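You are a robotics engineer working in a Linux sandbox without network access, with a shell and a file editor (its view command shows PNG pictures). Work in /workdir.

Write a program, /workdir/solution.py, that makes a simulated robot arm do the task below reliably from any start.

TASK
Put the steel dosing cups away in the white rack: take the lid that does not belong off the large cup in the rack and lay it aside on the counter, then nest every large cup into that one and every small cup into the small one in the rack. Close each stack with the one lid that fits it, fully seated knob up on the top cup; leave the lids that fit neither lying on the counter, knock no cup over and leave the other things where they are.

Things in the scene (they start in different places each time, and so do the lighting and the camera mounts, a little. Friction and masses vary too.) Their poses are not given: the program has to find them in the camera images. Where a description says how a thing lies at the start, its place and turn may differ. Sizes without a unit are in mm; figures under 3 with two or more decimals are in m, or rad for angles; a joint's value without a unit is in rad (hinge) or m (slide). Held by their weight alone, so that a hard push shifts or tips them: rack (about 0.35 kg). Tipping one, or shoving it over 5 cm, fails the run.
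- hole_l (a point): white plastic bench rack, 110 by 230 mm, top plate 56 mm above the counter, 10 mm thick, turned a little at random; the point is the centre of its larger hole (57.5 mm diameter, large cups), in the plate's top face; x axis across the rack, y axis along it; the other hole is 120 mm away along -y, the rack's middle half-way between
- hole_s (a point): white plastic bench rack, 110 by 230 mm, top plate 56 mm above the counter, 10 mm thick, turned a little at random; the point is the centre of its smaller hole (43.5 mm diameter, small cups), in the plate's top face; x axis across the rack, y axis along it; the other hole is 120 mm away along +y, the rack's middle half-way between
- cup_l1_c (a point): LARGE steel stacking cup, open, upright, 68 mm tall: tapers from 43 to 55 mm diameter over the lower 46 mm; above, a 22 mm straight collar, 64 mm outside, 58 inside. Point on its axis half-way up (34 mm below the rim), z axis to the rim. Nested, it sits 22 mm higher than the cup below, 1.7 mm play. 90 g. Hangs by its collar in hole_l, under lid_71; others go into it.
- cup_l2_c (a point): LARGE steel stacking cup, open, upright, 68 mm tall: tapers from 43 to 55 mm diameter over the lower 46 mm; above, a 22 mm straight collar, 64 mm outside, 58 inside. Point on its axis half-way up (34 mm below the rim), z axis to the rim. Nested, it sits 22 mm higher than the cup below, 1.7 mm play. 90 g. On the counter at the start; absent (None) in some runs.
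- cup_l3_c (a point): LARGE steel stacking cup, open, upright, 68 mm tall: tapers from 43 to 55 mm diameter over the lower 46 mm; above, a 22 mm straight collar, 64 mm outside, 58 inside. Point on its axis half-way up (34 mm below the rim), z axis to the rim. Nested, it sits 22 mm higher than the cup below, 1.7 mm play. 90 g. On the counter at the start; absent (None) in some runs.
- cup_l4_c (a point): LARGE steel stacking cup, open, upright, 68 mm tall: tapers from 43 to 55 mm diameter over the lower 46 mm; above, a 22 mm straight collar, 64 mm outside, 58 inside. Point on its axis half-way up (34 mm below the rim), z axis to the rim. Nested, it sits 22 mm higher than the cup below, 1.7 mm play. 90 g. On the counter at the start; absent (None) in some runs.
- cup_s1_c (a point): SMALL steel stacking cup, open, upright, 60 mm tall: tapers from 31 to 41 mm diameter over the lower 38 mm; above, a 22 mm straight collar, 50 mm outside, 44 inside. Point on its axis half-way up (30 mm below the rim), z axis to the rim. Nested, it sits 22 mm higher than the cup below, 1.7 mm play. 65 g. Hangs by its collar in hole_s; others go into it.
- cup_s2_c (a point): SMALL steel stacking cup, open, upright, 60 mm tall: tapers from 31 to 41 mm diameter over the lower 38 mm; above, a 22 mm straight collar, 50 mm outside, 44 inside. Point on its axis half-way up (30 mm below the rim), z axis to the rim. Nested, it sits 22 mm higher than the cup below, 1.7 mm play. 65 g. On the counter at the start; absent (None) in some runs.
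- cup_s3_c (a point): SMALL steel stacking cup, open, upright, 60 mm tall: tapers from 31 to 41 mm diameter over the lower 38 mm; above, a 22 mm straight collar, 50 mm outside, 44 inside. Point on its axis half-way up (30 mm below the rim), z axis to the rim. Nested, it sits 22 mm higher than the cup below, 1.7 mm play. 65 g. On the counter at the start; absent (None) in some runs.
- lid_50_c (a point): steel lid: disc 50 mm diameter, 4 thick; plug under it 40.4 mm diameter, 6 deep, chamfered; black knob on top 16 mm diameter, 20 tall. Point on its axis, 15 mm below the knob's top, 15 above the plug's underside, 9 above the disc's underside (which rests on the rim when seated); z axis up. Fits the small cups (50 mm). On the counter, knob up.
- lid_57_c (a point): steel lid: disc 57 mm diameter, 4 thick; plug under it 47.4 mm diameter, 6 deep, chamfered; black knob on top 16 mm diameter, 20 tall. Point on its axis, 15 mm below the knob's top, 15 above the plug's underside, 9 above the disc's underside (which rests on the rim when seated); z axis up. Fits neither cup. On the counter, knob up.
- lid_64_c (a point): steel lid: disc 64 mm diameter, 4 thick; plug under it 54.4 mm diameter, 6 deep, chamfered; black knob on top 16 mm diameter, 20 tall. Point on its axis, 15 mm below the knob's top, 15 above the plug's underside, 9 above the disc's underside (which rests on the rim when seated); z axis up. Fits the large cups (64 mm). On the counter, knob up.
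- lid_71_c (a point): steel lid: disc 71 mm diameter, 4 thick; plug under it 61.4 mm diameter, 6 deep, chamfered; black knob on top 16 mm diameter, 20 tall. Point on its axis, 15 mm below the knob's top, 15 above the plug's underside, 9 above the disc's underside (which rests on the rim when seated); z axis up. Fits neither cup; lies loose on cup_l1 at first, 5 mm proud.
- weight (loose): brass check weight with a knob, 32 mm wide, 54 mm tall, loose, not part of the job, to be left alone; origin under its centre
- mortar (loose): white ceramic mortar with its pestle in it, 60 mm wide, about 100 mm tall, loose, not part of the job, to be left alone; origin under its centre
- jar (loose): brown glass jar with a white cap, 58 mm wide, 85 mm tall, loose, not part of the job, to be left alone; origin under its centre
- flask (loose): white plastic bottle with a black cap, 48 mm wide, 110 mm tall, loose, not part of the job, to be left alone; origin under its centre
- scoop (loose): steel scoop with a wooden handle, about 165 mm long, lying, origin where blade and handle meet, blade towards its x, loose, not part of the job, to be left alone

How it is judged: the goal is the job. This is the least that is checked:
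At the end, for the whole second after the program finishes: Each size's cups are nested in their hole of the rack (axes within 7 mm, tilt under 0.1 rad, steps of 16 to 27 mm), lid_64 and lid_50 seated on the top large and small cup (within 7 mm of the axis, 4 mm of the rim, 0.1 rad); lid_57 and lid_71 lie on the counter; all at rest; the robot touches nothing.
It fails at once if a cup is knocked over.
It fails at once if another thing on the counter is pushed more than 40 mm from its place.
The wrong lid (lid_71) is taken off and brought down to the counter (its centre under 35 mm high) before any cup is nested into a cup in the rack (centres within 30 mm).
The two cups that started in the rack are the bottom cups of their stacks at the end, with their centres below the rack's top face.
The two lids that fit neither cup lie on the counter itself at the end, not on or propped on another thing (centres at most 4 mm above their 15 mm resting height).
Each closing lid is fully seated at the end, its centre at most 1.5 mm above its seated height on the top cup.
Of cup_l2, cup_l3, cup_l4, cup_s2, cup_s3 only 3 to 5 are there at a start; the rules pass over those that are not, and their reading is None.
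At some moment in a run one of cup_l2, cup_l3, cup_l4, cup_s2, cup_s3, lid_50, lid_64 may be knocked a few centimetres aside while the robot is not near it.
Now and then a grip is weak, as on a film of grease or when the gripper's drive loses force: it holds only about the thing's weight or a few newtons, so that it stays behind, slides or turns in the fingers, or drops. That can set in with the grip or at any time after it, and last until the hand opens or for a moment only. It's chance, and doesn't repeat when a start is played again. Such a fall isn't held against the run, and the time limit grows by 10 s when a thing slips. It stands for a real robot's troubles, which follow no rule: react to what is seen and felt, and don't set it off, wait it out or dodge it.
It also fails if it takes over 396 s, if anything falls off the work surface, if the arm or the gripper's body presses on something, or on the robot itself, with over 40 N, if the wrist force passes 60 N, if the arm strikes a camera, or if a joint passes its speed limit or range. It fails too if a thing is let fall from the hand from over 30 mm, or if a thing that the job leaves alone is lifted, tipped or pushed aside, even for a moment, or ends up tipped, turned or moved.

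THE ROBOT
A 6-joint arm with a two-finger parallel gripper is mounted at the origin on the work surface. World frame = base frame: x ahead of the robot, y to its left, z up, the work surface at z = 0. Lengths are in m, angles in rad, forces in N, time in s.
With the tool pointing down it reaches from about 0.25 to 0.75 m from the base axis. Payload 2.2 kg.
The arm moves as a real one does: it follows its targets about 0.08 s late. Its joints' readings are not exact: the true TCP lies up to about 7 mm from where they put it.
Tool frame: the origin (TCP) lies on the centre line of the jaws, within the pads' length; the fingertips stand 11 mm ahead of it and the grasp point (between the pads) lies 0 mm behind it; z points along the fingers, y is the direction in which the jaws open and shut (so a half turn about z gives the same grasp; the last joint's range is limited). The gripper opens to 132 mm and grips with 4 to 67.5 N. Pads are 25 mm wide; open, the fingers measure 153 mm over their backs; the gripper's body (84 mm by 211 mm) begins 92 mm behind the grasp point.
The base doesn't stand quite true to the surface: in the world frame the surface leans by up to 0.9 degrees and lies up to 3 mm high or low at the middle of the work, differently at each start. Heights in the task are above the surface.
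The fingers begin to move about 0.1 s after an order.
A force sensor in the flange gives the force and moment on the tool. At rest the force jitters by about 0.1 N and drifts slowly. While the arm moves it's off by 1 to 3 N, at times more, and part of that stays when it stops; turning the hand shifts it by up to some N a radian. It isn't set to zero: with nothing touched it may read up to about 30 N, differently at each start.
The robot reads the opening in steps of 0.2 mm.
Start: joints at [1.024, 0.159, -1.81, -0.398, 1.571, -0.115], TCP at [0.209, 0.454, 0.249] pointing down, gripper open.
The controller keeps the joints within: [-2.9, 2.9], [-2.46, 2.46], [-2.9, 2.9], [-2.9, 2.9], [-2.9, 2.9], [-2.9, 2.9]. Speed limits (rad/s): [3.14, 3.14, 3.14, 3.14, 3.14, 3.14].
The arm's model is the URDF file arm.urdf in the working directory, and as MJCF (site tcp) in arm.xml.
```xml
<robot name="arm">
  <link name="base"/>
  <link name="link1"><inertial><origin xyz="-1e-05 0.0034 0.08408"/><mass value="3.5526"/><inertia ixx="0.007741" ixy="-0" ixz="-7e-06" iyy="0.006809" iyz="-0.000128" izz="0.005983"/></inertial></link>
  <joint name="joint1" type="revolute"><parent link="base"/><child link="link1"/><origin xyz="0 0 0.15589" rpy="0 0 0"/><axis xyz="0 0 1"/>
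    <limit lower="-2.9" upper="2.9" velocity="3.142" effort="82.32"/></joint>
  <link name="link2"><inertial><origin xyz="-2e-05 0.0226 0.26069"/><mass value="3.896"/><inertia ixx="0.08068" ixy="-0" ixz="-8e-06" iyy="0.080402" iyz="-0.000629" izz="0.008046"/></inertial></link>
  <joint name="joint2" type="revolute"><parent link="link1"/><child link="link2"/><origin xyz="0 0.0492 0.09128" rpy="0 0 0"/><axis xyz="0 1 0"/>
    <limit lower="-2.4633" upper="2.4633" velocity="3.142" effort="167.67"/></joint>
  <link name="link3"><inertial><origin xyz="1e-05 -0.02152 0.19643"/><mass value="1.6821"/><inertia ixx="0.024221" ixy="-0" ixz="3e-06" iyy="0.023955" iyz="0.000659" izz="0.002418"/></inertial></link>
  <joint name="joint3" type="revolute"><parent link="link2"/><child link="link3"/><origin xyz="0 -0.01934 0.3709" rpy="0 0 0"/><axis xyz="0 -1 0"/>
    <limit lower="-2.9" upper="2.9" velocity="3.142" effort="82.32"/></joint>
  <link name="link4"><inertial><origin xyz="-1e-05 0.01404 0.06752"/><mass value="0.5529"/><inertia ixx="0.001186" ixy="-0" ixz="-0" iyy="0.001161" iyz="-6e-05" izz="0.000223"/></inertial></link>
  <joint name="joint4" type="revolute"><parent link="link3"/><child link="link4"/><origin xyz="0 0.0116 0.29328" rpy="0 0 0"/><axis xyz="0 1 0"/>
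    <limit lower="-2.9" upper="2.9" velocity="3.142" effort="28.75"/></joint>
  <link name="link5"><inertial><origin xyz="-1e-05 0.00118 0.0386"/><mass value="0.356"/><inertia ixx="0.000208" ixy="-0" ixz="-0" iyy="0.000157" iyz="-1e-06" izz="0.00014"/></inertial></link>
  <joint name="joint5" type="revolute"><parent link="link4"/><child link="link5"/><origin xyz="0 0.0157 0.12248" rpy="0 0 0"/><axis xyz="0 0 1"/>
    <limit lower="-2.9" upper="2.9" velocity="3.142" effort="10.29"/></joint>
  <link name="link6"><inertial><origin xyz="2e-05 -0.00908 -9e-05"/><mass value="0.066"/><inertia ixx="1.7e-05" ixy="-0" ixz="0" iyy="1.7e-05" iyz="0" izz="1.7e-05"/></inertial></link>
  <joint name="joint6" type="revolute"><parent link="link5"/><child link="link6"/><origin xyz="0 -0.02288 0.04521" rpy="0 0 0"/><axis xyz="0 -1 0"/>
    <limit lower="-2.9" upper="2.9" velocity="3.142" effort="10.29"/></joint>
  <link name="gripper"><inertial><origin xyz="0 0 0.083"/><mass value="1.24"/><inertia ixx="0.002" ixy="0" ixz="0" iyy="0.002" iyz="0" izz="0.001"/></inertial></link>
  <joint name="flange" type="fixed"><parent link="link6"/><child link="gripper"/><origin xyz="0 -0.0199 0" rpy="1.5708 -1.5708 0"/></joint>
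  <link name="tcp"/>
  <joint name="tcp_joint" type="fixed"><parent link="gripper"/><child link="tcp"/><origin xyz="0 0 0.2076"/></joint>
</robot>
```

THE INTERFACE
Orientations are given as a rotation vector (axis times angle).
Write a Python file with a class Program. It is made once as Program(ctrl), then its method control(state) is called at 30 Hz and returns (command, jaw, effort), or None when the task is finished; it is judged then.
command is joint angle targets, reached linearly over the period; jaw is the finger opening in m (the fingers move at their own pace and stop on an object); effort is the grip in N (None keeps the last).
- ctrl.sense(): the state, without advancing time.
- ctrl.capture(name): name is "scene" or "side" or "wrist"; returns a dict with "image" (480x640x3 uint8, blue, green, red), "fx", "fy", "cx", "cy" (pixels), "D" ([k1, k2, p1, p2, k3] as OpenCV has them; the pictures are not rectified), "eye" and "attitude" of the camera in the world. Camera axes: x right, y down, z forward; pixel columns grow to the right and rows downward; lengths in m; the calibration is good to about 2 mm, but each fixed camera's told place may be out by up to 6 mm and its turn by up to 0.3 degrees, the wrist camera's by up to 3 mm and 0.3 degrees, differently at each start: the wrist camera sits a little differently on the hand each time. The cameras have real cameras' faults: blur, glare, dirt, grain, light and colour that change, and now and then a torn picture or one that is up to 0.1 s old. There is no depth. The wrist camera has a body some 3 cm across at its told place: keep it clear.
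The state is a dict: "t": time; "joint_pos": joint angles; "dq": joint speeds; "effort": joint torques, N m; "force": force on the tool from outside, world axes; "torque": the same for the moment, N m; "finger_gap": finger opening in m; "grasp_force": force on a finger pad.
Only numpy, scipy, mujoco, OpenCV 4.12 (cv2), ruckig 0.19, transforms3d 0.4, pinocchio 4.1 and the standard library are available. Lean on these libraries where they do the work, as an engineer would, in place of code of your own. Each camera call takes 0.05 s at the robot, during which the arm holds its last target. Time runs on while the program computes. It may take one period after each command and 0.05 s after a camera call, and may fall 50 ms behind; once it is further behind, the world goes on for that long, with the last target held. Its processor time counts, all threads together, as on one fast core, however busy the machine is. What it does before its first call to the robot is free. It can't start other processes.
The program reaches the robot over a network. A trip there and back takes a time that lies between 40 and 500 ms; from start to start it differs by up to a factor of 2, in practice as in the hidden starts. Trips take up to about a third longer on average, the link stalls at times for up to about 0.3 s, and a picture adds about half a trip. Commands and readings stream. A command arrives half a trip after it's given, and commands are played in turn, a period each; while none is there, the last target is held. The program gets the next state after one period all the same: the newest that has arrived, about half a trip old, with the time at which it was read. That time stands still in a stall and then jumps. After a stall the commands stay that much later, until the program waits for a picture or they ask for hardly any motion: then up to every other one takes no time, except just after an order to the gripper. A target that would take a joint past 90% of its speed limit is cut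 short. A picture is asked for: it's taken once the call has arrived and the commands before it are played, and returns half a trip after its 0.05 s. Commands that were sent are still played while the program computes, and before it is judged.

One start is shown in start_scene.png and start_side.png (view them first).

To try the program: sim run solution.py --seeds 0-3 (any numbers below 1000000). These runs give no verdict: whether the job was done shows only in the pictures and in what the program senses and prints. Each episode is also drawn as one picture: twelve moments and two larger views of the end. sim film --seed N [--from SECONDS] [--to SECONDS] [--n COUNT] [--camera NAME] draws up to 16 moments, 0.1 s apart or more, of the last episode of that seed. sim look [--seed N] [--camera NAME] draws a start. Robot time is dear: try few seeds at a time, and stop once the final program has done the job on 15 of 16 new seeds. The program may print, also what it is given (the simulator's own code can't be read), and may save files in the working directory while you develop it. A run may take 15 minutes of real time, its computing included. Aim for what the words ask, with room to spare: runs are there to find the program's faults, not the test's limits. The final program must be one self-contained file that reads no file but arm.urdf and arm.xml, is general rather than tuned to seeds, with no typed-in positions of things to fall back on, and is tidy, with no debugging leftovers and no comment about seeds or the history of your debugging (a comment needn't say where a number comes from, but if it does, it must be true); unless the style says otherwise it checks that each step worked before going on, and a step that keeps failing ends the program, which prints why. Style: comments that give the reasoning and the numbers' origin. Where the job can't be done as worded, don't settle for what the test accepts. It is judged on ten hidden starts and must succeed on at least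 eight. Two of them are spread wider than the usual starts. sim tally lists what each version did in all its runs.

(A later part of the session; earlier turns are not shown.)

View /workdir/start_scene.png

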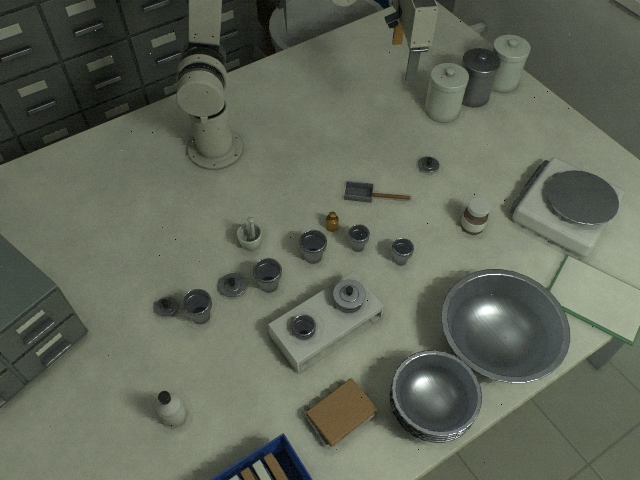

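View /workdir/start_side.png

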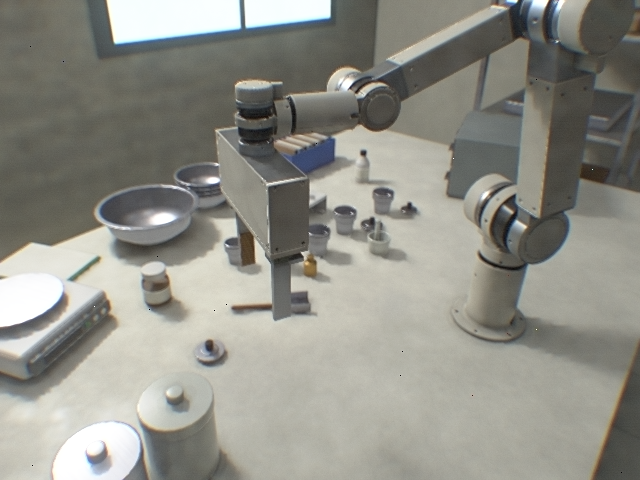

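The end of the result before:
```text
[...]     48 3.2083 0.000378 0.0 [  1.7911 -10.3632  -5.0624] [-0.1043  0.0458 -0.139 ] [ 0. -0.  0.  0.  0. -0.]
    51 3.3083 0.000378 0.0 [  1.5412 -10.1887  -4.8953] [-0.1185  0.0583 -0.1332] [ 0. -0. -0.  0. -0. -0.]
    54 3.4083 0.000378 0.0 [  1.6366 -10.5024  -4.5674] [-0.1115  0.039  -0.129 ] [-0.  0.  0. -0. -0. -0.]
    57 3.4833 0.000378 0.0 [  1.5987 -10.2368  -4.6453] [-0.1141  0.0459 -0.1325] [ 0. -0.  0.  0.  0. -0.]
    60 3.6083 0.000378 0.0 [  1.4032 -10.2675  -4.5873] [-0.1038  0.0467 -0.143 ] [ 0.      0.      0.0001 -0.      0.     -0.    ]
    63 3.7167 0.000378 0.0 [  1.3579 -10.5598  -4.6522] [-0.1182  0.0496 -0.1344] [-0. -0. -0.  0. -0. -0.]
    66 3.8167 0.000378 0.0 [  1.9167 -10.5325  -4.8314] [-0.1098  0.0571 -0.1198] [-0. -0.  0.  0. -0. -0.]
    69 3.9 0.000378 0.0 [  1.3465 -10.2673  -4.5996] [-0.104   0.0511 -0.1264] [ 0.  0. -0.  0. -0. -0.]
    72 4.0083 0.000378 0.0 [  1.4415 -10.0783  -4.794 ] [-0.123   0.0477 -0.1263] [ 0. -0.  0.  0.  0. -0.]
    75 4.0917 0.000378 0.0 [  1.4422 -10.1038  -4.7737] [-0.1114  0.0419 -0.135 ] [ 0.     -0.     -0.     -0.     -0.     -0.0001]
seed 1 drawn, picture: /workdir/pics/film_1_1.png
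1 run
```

```bash
cd /workdir; cat > dev/top.py <<'E'
import cv2,numpy as np
from scipy.spatial.transform import Rotation as Ro
eye=np.array([1.128,-.4303,1.2234]);R=Ro.from_rotvec([-2.2746,-1.1798,.3818]).as_matrix()
xs=np.arange(0,.9,.002);ys=np.arange(-.62,.62,.002)
X,Y=np.meshgrid(xs,ys,indexing='ij');P=(np.stack([X,Y,0*X+.02],-1)-eye)@R
u=(616.67*P[...,0]/P[...,2]+319.5).astype('f');v=(616.67*P[...,1]/P[...,2]+239.5).astype('f')
O=[]
for i in range(1,7):
    o=cv2.remap(cv2.imread(f'pics/look_{i}.png'),u,v,1)
    o[::50]=(0,160,0);o[:,10::50]=(0,160,0);o[:,310]=(0,0,255);O.append(o)
cv2.imwrite('m.png',np.vstack([np.hstack(O[:3]),np.hstack(O[3:])]))
E
python3 dev/top.py
```

View /workdir/m.png

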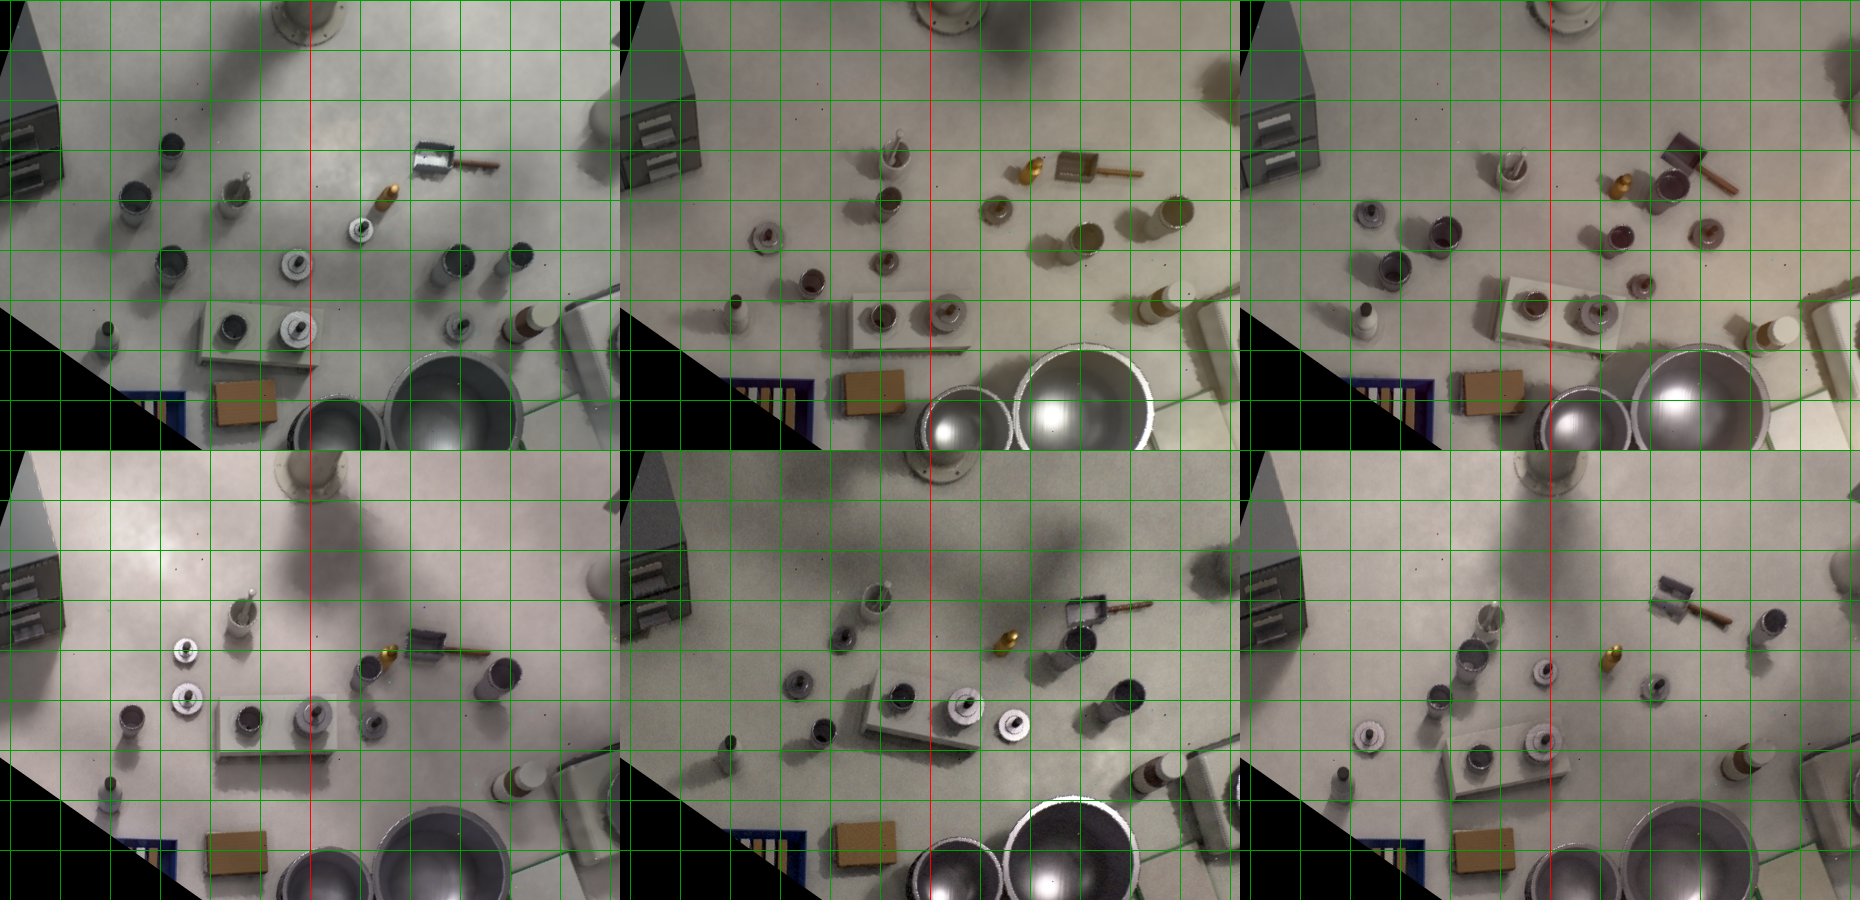

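```bash
cd /workdir; cat > dev/p1.py <<'E'
import numpy as np, mujoco, time, pickle, os
from scipy.spatial.transform import Rotation as Ro
np.set_printoptions(precision=4,suppress=True)
def down(y): return np.array([[np.cos(y),np.sin(y),0],[np.sin(y),-np.cos(y),0],[0,0,-1]])
class Program:
    def __init__(s,c):
        s.c=c; s.m=mujoco.MjModel.from_xml_path('arm.xml'); s.d=mujoco.MjData(s.m); s.g=s.run(); s.jaw=.132; s.V=[]
    def fk(s,q):
        s.d.qpos[:]=q; mujoco.mj_kinematics(s.m,s.d); return s.d.site_xpos[0].copy(),s.d.site_xmat[0].reshape(3,3).copy()
    def ik(s,p,R,q):
        q=q.copy();J=np.zeros((6,6))
        for i in range(60):
            a,B=s.fk(q); e=np.r_[p-a,Ro.from_matrix(R@B.T).as_rotvec()]
            if abs(e).max()<1e-6:break
            mujoco.mj_comPos(s.m,s.d); mujoco.mj_jacSite(s.m,s.d,J[:3],J[3:],0)
            dq=np.linalg.solve(J.T@J+1e-6*np.eye(6),J.T@e); q+=dq*min(1,.3/abs(dq).max())
        return q
    def go(s,p,y):
        q1=s.ik(np.array(p),down(y),s.q);q0=s.q;n=int(30*max(.7,abs(q1-q0).max()/.7))
        for i in range(1,n+1):
            u=i/n; s.q=q0+(q1-q0)*u**3*(10-15*u+6*u*u); yield
        for i in range(8): yield
    def cap(s,n):
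        c=s.c.capture(n); c['name']=n; c['st']=s.c.sense(); c['qc']=s.q.copy(); c['fk']=s.fk(c['st']['joint_pos']); s.V.append(c)
        if n=='wrist':
            p,R=c['fk']; print(round(c['st']['t'],1),R.T@(c['eye']-p),Ro.from_matrix(R.T@Ro.from_rotvec(c['attitude']).as_matrix()).as_rotvec(),c['st']['joint_pos']-s.q,c['st']['force'])
    def run(s):
        s.q=np.array(s.st['joint_pos']); s.cap('scene'); s.cap('side')
        for r,A in((.38,[50,25,0,-25,-50]),(.58,[-40,-20,0,20,40])):
            for a in np.radians(A):
                yield from s.go([r*np.cos(a),r*np.sin(a),.24],a); s.cap('wrist')
        yield from s.go([.15,.25,.2],1.)
        for j in(.132,.09,.05,.016,0):
            s.jaw=j
            for i in range(20): yield
            s.cap('wrist')
        s.cap('scene'); s.cap('side')
        pickle.dump(s.V,open(f'data/s{len(os.listdir("data"))}.pkl','wb'))
    def control(s,st):
        s.st=st
        try: next(s.g)
        except StopIteration: return None
        return s.q,s.jaw,20
E
time sim run dev/p1.py --seeds 1-4; ls data
```

```text
seed 1: ran (24.26 s)
  peaks (forces smoothed over 0.04 s; joint_speed as a share of its limit): {'wrist_N': 3.56, 'joint_speed': 0.43}
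  printed:
    2.1 [ 0.0675  0.0247 -0.1877] [-0.17   -0.1691  1.5647] [ 0.0015 -0.0024  0.0011  0.0006  0.      0.0003] [  0.368  -10.3401  -4.6555]
    3.5 [ 0.0675  0.0247 -0.1878] [-0.1696 -0.1686  1.5646] [-0.0021 -0.0001 -0.0003 -0.      0.      0.    ] [ -0.6448 -10.4281  -4.7358]
    4.9 [ 0.0676  0.0239 -0.1878] [-0.1698 -0.1684  1.5629] [ 0.0015 -0.0002 -0.0003 -0.      0.     -0.    ] [ -2.025  -10.1046  -4.5596]
    6.3 [ 0.0675  0.0247 -0.1878] [-0.1697 -0.1686  1.5645] [-0.0019 -0.0002 -0.0003 -0.     -0.      0.    ] [-3.2994 -8.8443 -4.7023]
    7.8 [ 0.0676  0.0243 -0.1878] [-0.1697 -0.1685  1.5636] [ 0.0018  0.0009 -0.0003  0.     -0.      0.    ] [-3.2215 -8.412  -4.4728]
    9.2 [ 0.0674  0.0257 -0.1876] [-0.1696 -0.1687  1.5658] [-0.002   0.0008 -0.0016 -0.0012  0.     -0.0007] [-3.5211 -8.9451 -4.5334]
    10.7 [ 0.0675  0.0247 -0.1878] [-0.1696 -0.1686  1.5646] [ 0.0032  0.0007 -0.     -0.0002 -0.     -0.0001] [ -2.764  -10.0652  -4.4083]
    12.0 [ 0.0675  0.0252 -0.1878] [-0.1695 -0.1686  1.5654] [-0.0029  0.0007 -0.      0.0007  0.     -0.0001] [ -1.3014 -11.3262  -4.8773]
    13.5 [ 0.0675  0.0247 -0.1878] [-0.1697 -0.1687  1.5646] [ 0.0029 -0.0005  0.      0.0006  0.      0.0004] [ -0.4092 -11.0501  -4.5953]
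    14.9 [ 0.0675  0.0259 -0.1878] [-0.1696 -0.1689  1.5663] [-0.0018 -0.0005  0.      0.0006  0.      0.0005] [  0.5977 -10.8591  -4.8135]
    17.5 [ 0.0675  0.0247 -0.1878] [-0.1696 -0.1686  1.5646] [ 0.0005 -0.0005  0.     -0.0001  0.      0.    ] [  1.5373 -10.2906  -4.3765]
    18.6 [ 0.0675  0.0247 -0.1878] [-0.1697 -0.1686  1.5646] [ 0.0005 -0.0005 -0.     -0.0001  0.0001 -0.    ] [  1.3808 -10.0546  -4.3005]
    19.8 [ 0.0675  0.0247 -0.1878] [-0.1697 -0.1686  1.5646] [ 0.0005 -0.0005  0.      0.      0.     -0.    ] [  1.3666 -10.2398  -4.28  ]
    20.9 [ 0.0675  0.0247 -0.1878] [-0.1696 -0.1686  1.5646] [ 0.0005 -0.0005  0.     -0.0001 -0.     -0.    ] [  1.404  -10.4809  -4.5288]
    22.0 [ 0.0675  0.0247 -0.1878] [-0.1697 -0.1686  1.5646] [ 0.0005 -0.0005  0.     -0.0001  0.      0.    ] [  1.4157 -10.3607  -4.1099]
seed 2: ran (28.19 s)
  peaks (forces smoothed over 0.04 s; joint_speed as a share of its limit): {'wrist_N': 5.67, 'joint_speed': 0.43}
  printed:
    2.6 [ 0.0678  0.0248 -0.1886] [-0.1688 -0.1675  1.5649] [ 0.0006 -0.0031  0.0007  0.0004  0.      0.0001] [ -0.9271  -3.9579 -15.7679]
    4.1 [ 0.0675  0.0247 -0.1878] [-0.1696 -0.1686  1.5646] [-0.0017 -0.0002 -0.0006 -0.0004  0.     -0.    ] [ -1.2345  -3.8793 -15.2466]
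    5.7 [ 0.0675  0.0246 -0.1878] [-0.1697 -0.1685  1.5642] [ 0.0022  0.001  -0.0006 -0.0004  0.0001 -0.    ] [ -1.4831  -4.223  -15.3123]
    7.3 [ 0.0675  0.0247 -0.1878] [-0.1696 -0.1686  1.5646] [-0.0021  0.001  -0.0006 -0.0004  0.      0.    ] [ -1.7242  -3.7912 -15.304 ]
    8.9 [ 0.0678  0.0237 -0.1872] [-0.1706 -0.1695  1.5621] [ 0.0012 -0.0003 -0.0006 -0.0004 -0.     -0.    ] [ -1.5349  -4.069  -15.862 ]
    10.7 [ 0.0675  0.0266 -0.1879] [-0.1695 -0.1687  1.5668] [-0.0013 -0.0027  0.0012 -0.0002  0.     -0.0005] [ -2.3428  -4.7136 -15.7732]
    12.2 [ 0.0676  0.0247 -0.188 ] [-0.1692 -0.1681  1.5646] [ 0.0027  0.0001  0.0012  0.0006  0.0003 -0.    ] [ -1.6102  -5.1026 -15.5055]
    13.8 [ 0.0675  0.026  -0.1878] [-0.1695 -0.1688  1.5666] [-0.0017  0.0001 -0.0001  0.0006 -0.0007 -0.0001] [ -1.3659  -5.5267 -15.6684]
    15.4 [ 0.0675  0.0247 -0.1878] [-0.1697 -0.1686  1.5646] [ 0.0029  0.0002 -0.0001  0.0006  0.0008 -0.    ] [ -1.1969  -4.5551 -15.5833]
    17.1 [ 0.0675  0.0264 -0.1878] [-0.1695 -0.1689  1.5671] [-0.0008  0.0001 -0.0001  0.0006 -0.0006  0.0004] [ -0.6299  -4.6608 -15.9577]
    20.0 [ 0.0676  0.0247 -0.1878] [-0.1698 -0.1688  1.5645] [ 0.0005 -0.0004 -0.     -0.0003  0.0003  0.    ] [ -0.05    -3.9914 -15.4743]
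    21.3 [ 0.0675  0.0247 -0.1878] [-0.1697 -0.1686  1.5645] [ 0.0006 -0.0004 -0.     -0.0003  0.0003  0.    ] [ -0.1731  -3.7899 -15.5122]
    22.6 [ 0.0675  0.0247 -0.1878] [-0.1696 -0.1686  1.5646] [ 0.0005 -0.0004 -0.0001 -0.0004  0.0003  0.    ] [ -0.1945  -3.786  -15.828 ]
    23.9 [ 0.0675  0.0247 -0.1878] [-0.1696 -0.1685  1.5646] [ 0.0006 -0.0004 -0.     -0.0003  0.0003  0.    ] [ -0.1928  -3.7169 -15.5909]
    25.4 [ 0.0675  0.0247 -0.1879] [-0.1696 -0.1685  1.5646] [ 0.0006 -0.0004 -0.0001 -0.0003  0.0003  0.    ] [ -0.1745  -3.7741 -15.7926]
seed 3: ran (23.62 s)
  peaks (forces smoothed over 0.04 s; joint_speed as a share of its limit): {'wrist_N': 3.85, 'joint_speed': 0.44}
  printed:
    2.1 [ 0.0675  0.0247 -0.1877] [-0.17   -0.1692  1.5648] [0.0013 0.0007 0.0008 0.0005 0.     0.0002] [ 4.9653 -0.0856  0.0862]
    3.5 [ 0.0676  0.0247 -0.188 ] [-0.1694 -0.1683  1.5645] [-0.0022  0.0007 -0.0003  0.0001 -0.      0.    ] [ 5.1764 -0.7725  0.2206]
    4.8 [ 0.0676  0.0241 -0.1878] [-0.1697 -0.1685  1.5633] [ 0.0019 -0.0006 -0.0003  0.0002  0.      0.    ] [ 5.0023 -0.3851  0.556 ]
    6.2 [ 0.0675  0.0247 -0.1878] [-0.1696 -0.1686  1.5646] [-0.002  -0.0006 -0.0004 -0.0009 -0.      0.    ] [ 5.5579 -1.0821  0.2254]
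    7.6 [ 0.0676  0.0244 -0.1878] [-0.1697 -0.1686  1.5638] [ 0.0022 -0.0007 -0.0004 -0.0009  0.      0.    ] [ 5.4294 -1.567   0.0775]
    9.0 [ 0.0673  0.0259 -0.1872] [-0.1703 -0.1697  1.566 ] [-0.0017  0.0009 -0.0013 -0.0003  0.     -0.0006] [ 4.8221 -1.2834 -0.1608]
    10.4 [ 0.0676  0.0247 -0.188 ] [-0.1691 -0.1679  1.5646] [ 0.0029  0.0008  0.0001  0.0006  0.     -0.0001] [ 4.8785 -2.0066 -0.1034]
    11.8 [ 0.0675  0.0253 -0.1878] [-0.1696 -0.1687  1.5655] [-0.0029  0.0008  0.0001  0.0006 -0.     -0.0001] [ 5.1845 -1.6174 -0.2939]
    13.2 [ 0.0675  0.0247 -0.1878] [-0.1696 -0.1686  1.5646] [ 0.0028 -0.0004  0.0001  0.0006  0.      0.0004] [ 5.2772 -0.9997  0.3072]
    14.5 [ 0.0675  0.0252 -0.1878] [-0.1695 -0.1687  1.5653] [-0.0029 -0.0004  0.0001  0.0006 -0.      0.0004] [ 5.8994 -0.4723 -0.028 ]
    17.1 [ 0.0675  0.0247 -0.1879] [-0.1696 -0.1685  1.5646] [ 0.0001 -0.0002  0.     -0.0001  0.     -0.    ] [ 5.3958 -0.048   0.2985]
    18.2 [ 0.0675  0.0247 -0.1878] [-0.1696 -0.1686  1.5646] [ 0.0001 -0.0002  0.     -0.0001 -0.      0.    ] [ 5.1842 -0.0269  0.3825]
    19.3 [ 0.0675  0.0247 -0.1878] [-0.1697 -0.1686  1.5645] [ 0.     -0.0002 -0.     -0.0002  0.     -0.    ] [4.9859 0.2948 0.6439]
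    20.3 [ 0.0675  0.0247 -0.1878] [-0.1696 -0.1686  1.5645] [ 0.     -0.0002  0.     -0.0002 -0.      0.    ] [5.1484 0.2488 0.688 ]
    21.4 [ 0.0675  0.0247 -0.1878] [-0.1697 -0.1687  1.5646] [ 0.0001 -0.0002  0.     -0.0002  0.      0.    ] [ 5.5271 -0.0388  0.7109]
seed 4: ran (27.31 s)
  peaks (forces smoothed over 0.04 s; joint_speed as a share of its limit): {'wrist_N': 5.57, 'joint_speed': 0.43}
  printed:
    2.5 [ 0.0678  0.0248 -0.1886] [-0.1688 -0.1676  1.5649] [ 0.0009 -0.002   0.001   0.0006 -0.      0.0002] [-13.1401   0.2377  -3.7038]
    4.0 [ 0.0675  0.0247 -0.1878] [-0.1696 -0.1686  1.5646] [-0.0019 -0.0001  0.0001 -0.0003 -0.      0.    ] [-13.3248   1.2085  -3.8802]
    5.7 [ 0.0676  0.0236 -0.1878] [-0.1697 -0.1684  1.5622] [ 0.0014 -0.0001  0.0001 -0.0003 -0.      0.    ] [-12.6849   1.8364  -3.7343]
    7.3 [ 0.0675  0.0247 -0.1878] [-0.1697 -0.1686  1.5646] [-0.0019 -0.0001  0.0001 -0.0003  0.      0.    ] [-11.765    2.7066  -3.7442]
    8.8 [ 0.0676  0.0238 -0.1878] [-0.1698 -0.1685  1.5626] [ 0.0018  0.0008 -0.0008 -0.0004  0.     -0.0004] [-10.4789   3.2804  -3.8094]
    10.4 [ 0.0672  0.0259 -0.1869] [-0.1707 -0.1704  1.5662] [-0.0014  0.0009 -0.001  -0.0002 -0.     -0.0002] [-12.306    2.7236  -3.9467]
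    12.0 [ 0.0675  0.0247 -0.1878] [-0.1696 -0.1686  1.5646] [ 0.0029  0.0009  0.0001  0.0006  0.     -0.    ] [-11.7936   1.8106  -3.8914]
    13.6 [ 0.0675  0.0247 -0.1878] [-0.1696 -0.1686  1.5646] [-0.0024 -0.0004  0.0002  0.0006  0.     -0.    ] [-12.5002   1.6019  -3.5621]
    15.3 [ 0.0675  0.0247 -0.1878] [-0.1697 -0.1687  1.5646] [ 0.0031 -0.0004  0.0002  0.0005 -0.      0.    ] [-12.5974   0.1262  -3.9354]
    16.9 [ 0.0674  0.0263 -0.1876] [-0.1702 -0.1697  1.5669] [-0.0009 -0.0004  0.0002 -0.0004 -0.      0.    ] [-12.814   -0.3186  -3.7031]
    19.7 [ 0.0675  0.0247 -0.1878] [-0.1696 -0.1686  1.5646] [ 0.0004 -0.0001 -0.     -0.0003 -0.     -0.    ] [-12.5321  -0.6992  -3.5188]
    20.9 [ 0.0675  0.0247 -0.1878] [-0.1697 -0.1687  1.5645] [ 0.0005 -0.0001 -0.     -0.0004 -0.      0.    ] [-12.585   -0.6198  -3.7547]
    22.1 [ 0.0675  0.0247 -0.1878] [-0.1696 -0.1686  1.5646] [ 0.0005 -0.0001 -0.     -0.0003 -0.      0.    ] [-12.5003  -0.4766  -3.5699]
    23.4 [ 0.0675  0.0247 -0.1878] [-0.1697 -0.1686  1.5645] [ 0.0005 -0.0001  0.     -0.0003 -0.      0.    ] [-12.7229  -0.6022  -3.6077]
    24.6 [ 0.0675  0.0247 -0.1878] [-0.1696 -0.1686  1.5646] [ 0.0005 -0.0001  0.     -0.0003 -0.     -0.    ] [-12.8257  -0.365   -3.5187]
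seed 1 drawn, picture: /workdir/pics/film_5_1.png
seed 2 drawn, picture: /workdir/pics/film_5_2.png
seed 3 drawn, picture: /workdir/pics/film_5_3.png
seed 4 drawn, picture: /workdir/pics/film_5_4.png
4 run
s0.pkl
s1.pkl
s2.pkl
s3.pkl

real	1m7.582s
user	0m0.031s
sys	0m0.008s
```

```bash
cd /workdir; cat > dev/mont.py <<'E'
import cv2,numpy as np,pickle,sys
def mont(I,n=3,f='m.png'):
    I=list(I)
    while len(I)%n:I.append(0*I[0])
    cv2.imwrite(f,np.vstack([np.hstack(I[i:i+n]) for i in range(0,len(I),n)]))
if __name__=='__main__':
    V=pickle.load(open(sys.argv[1],'rb'))
    mont([V[int(i)]['image'] for i in sys.argv[3:]],3,sys.argv[2])
E
python3 dev/mont.py data/s0.pkl m.png 3 4 5 7 8 9 10 11 15;python3 dev/mont.py data/s1.pkl m2.png 3 4 5 8 9 10 12 14 16
```

View /workdir/m.png

View /workdir/m2.png

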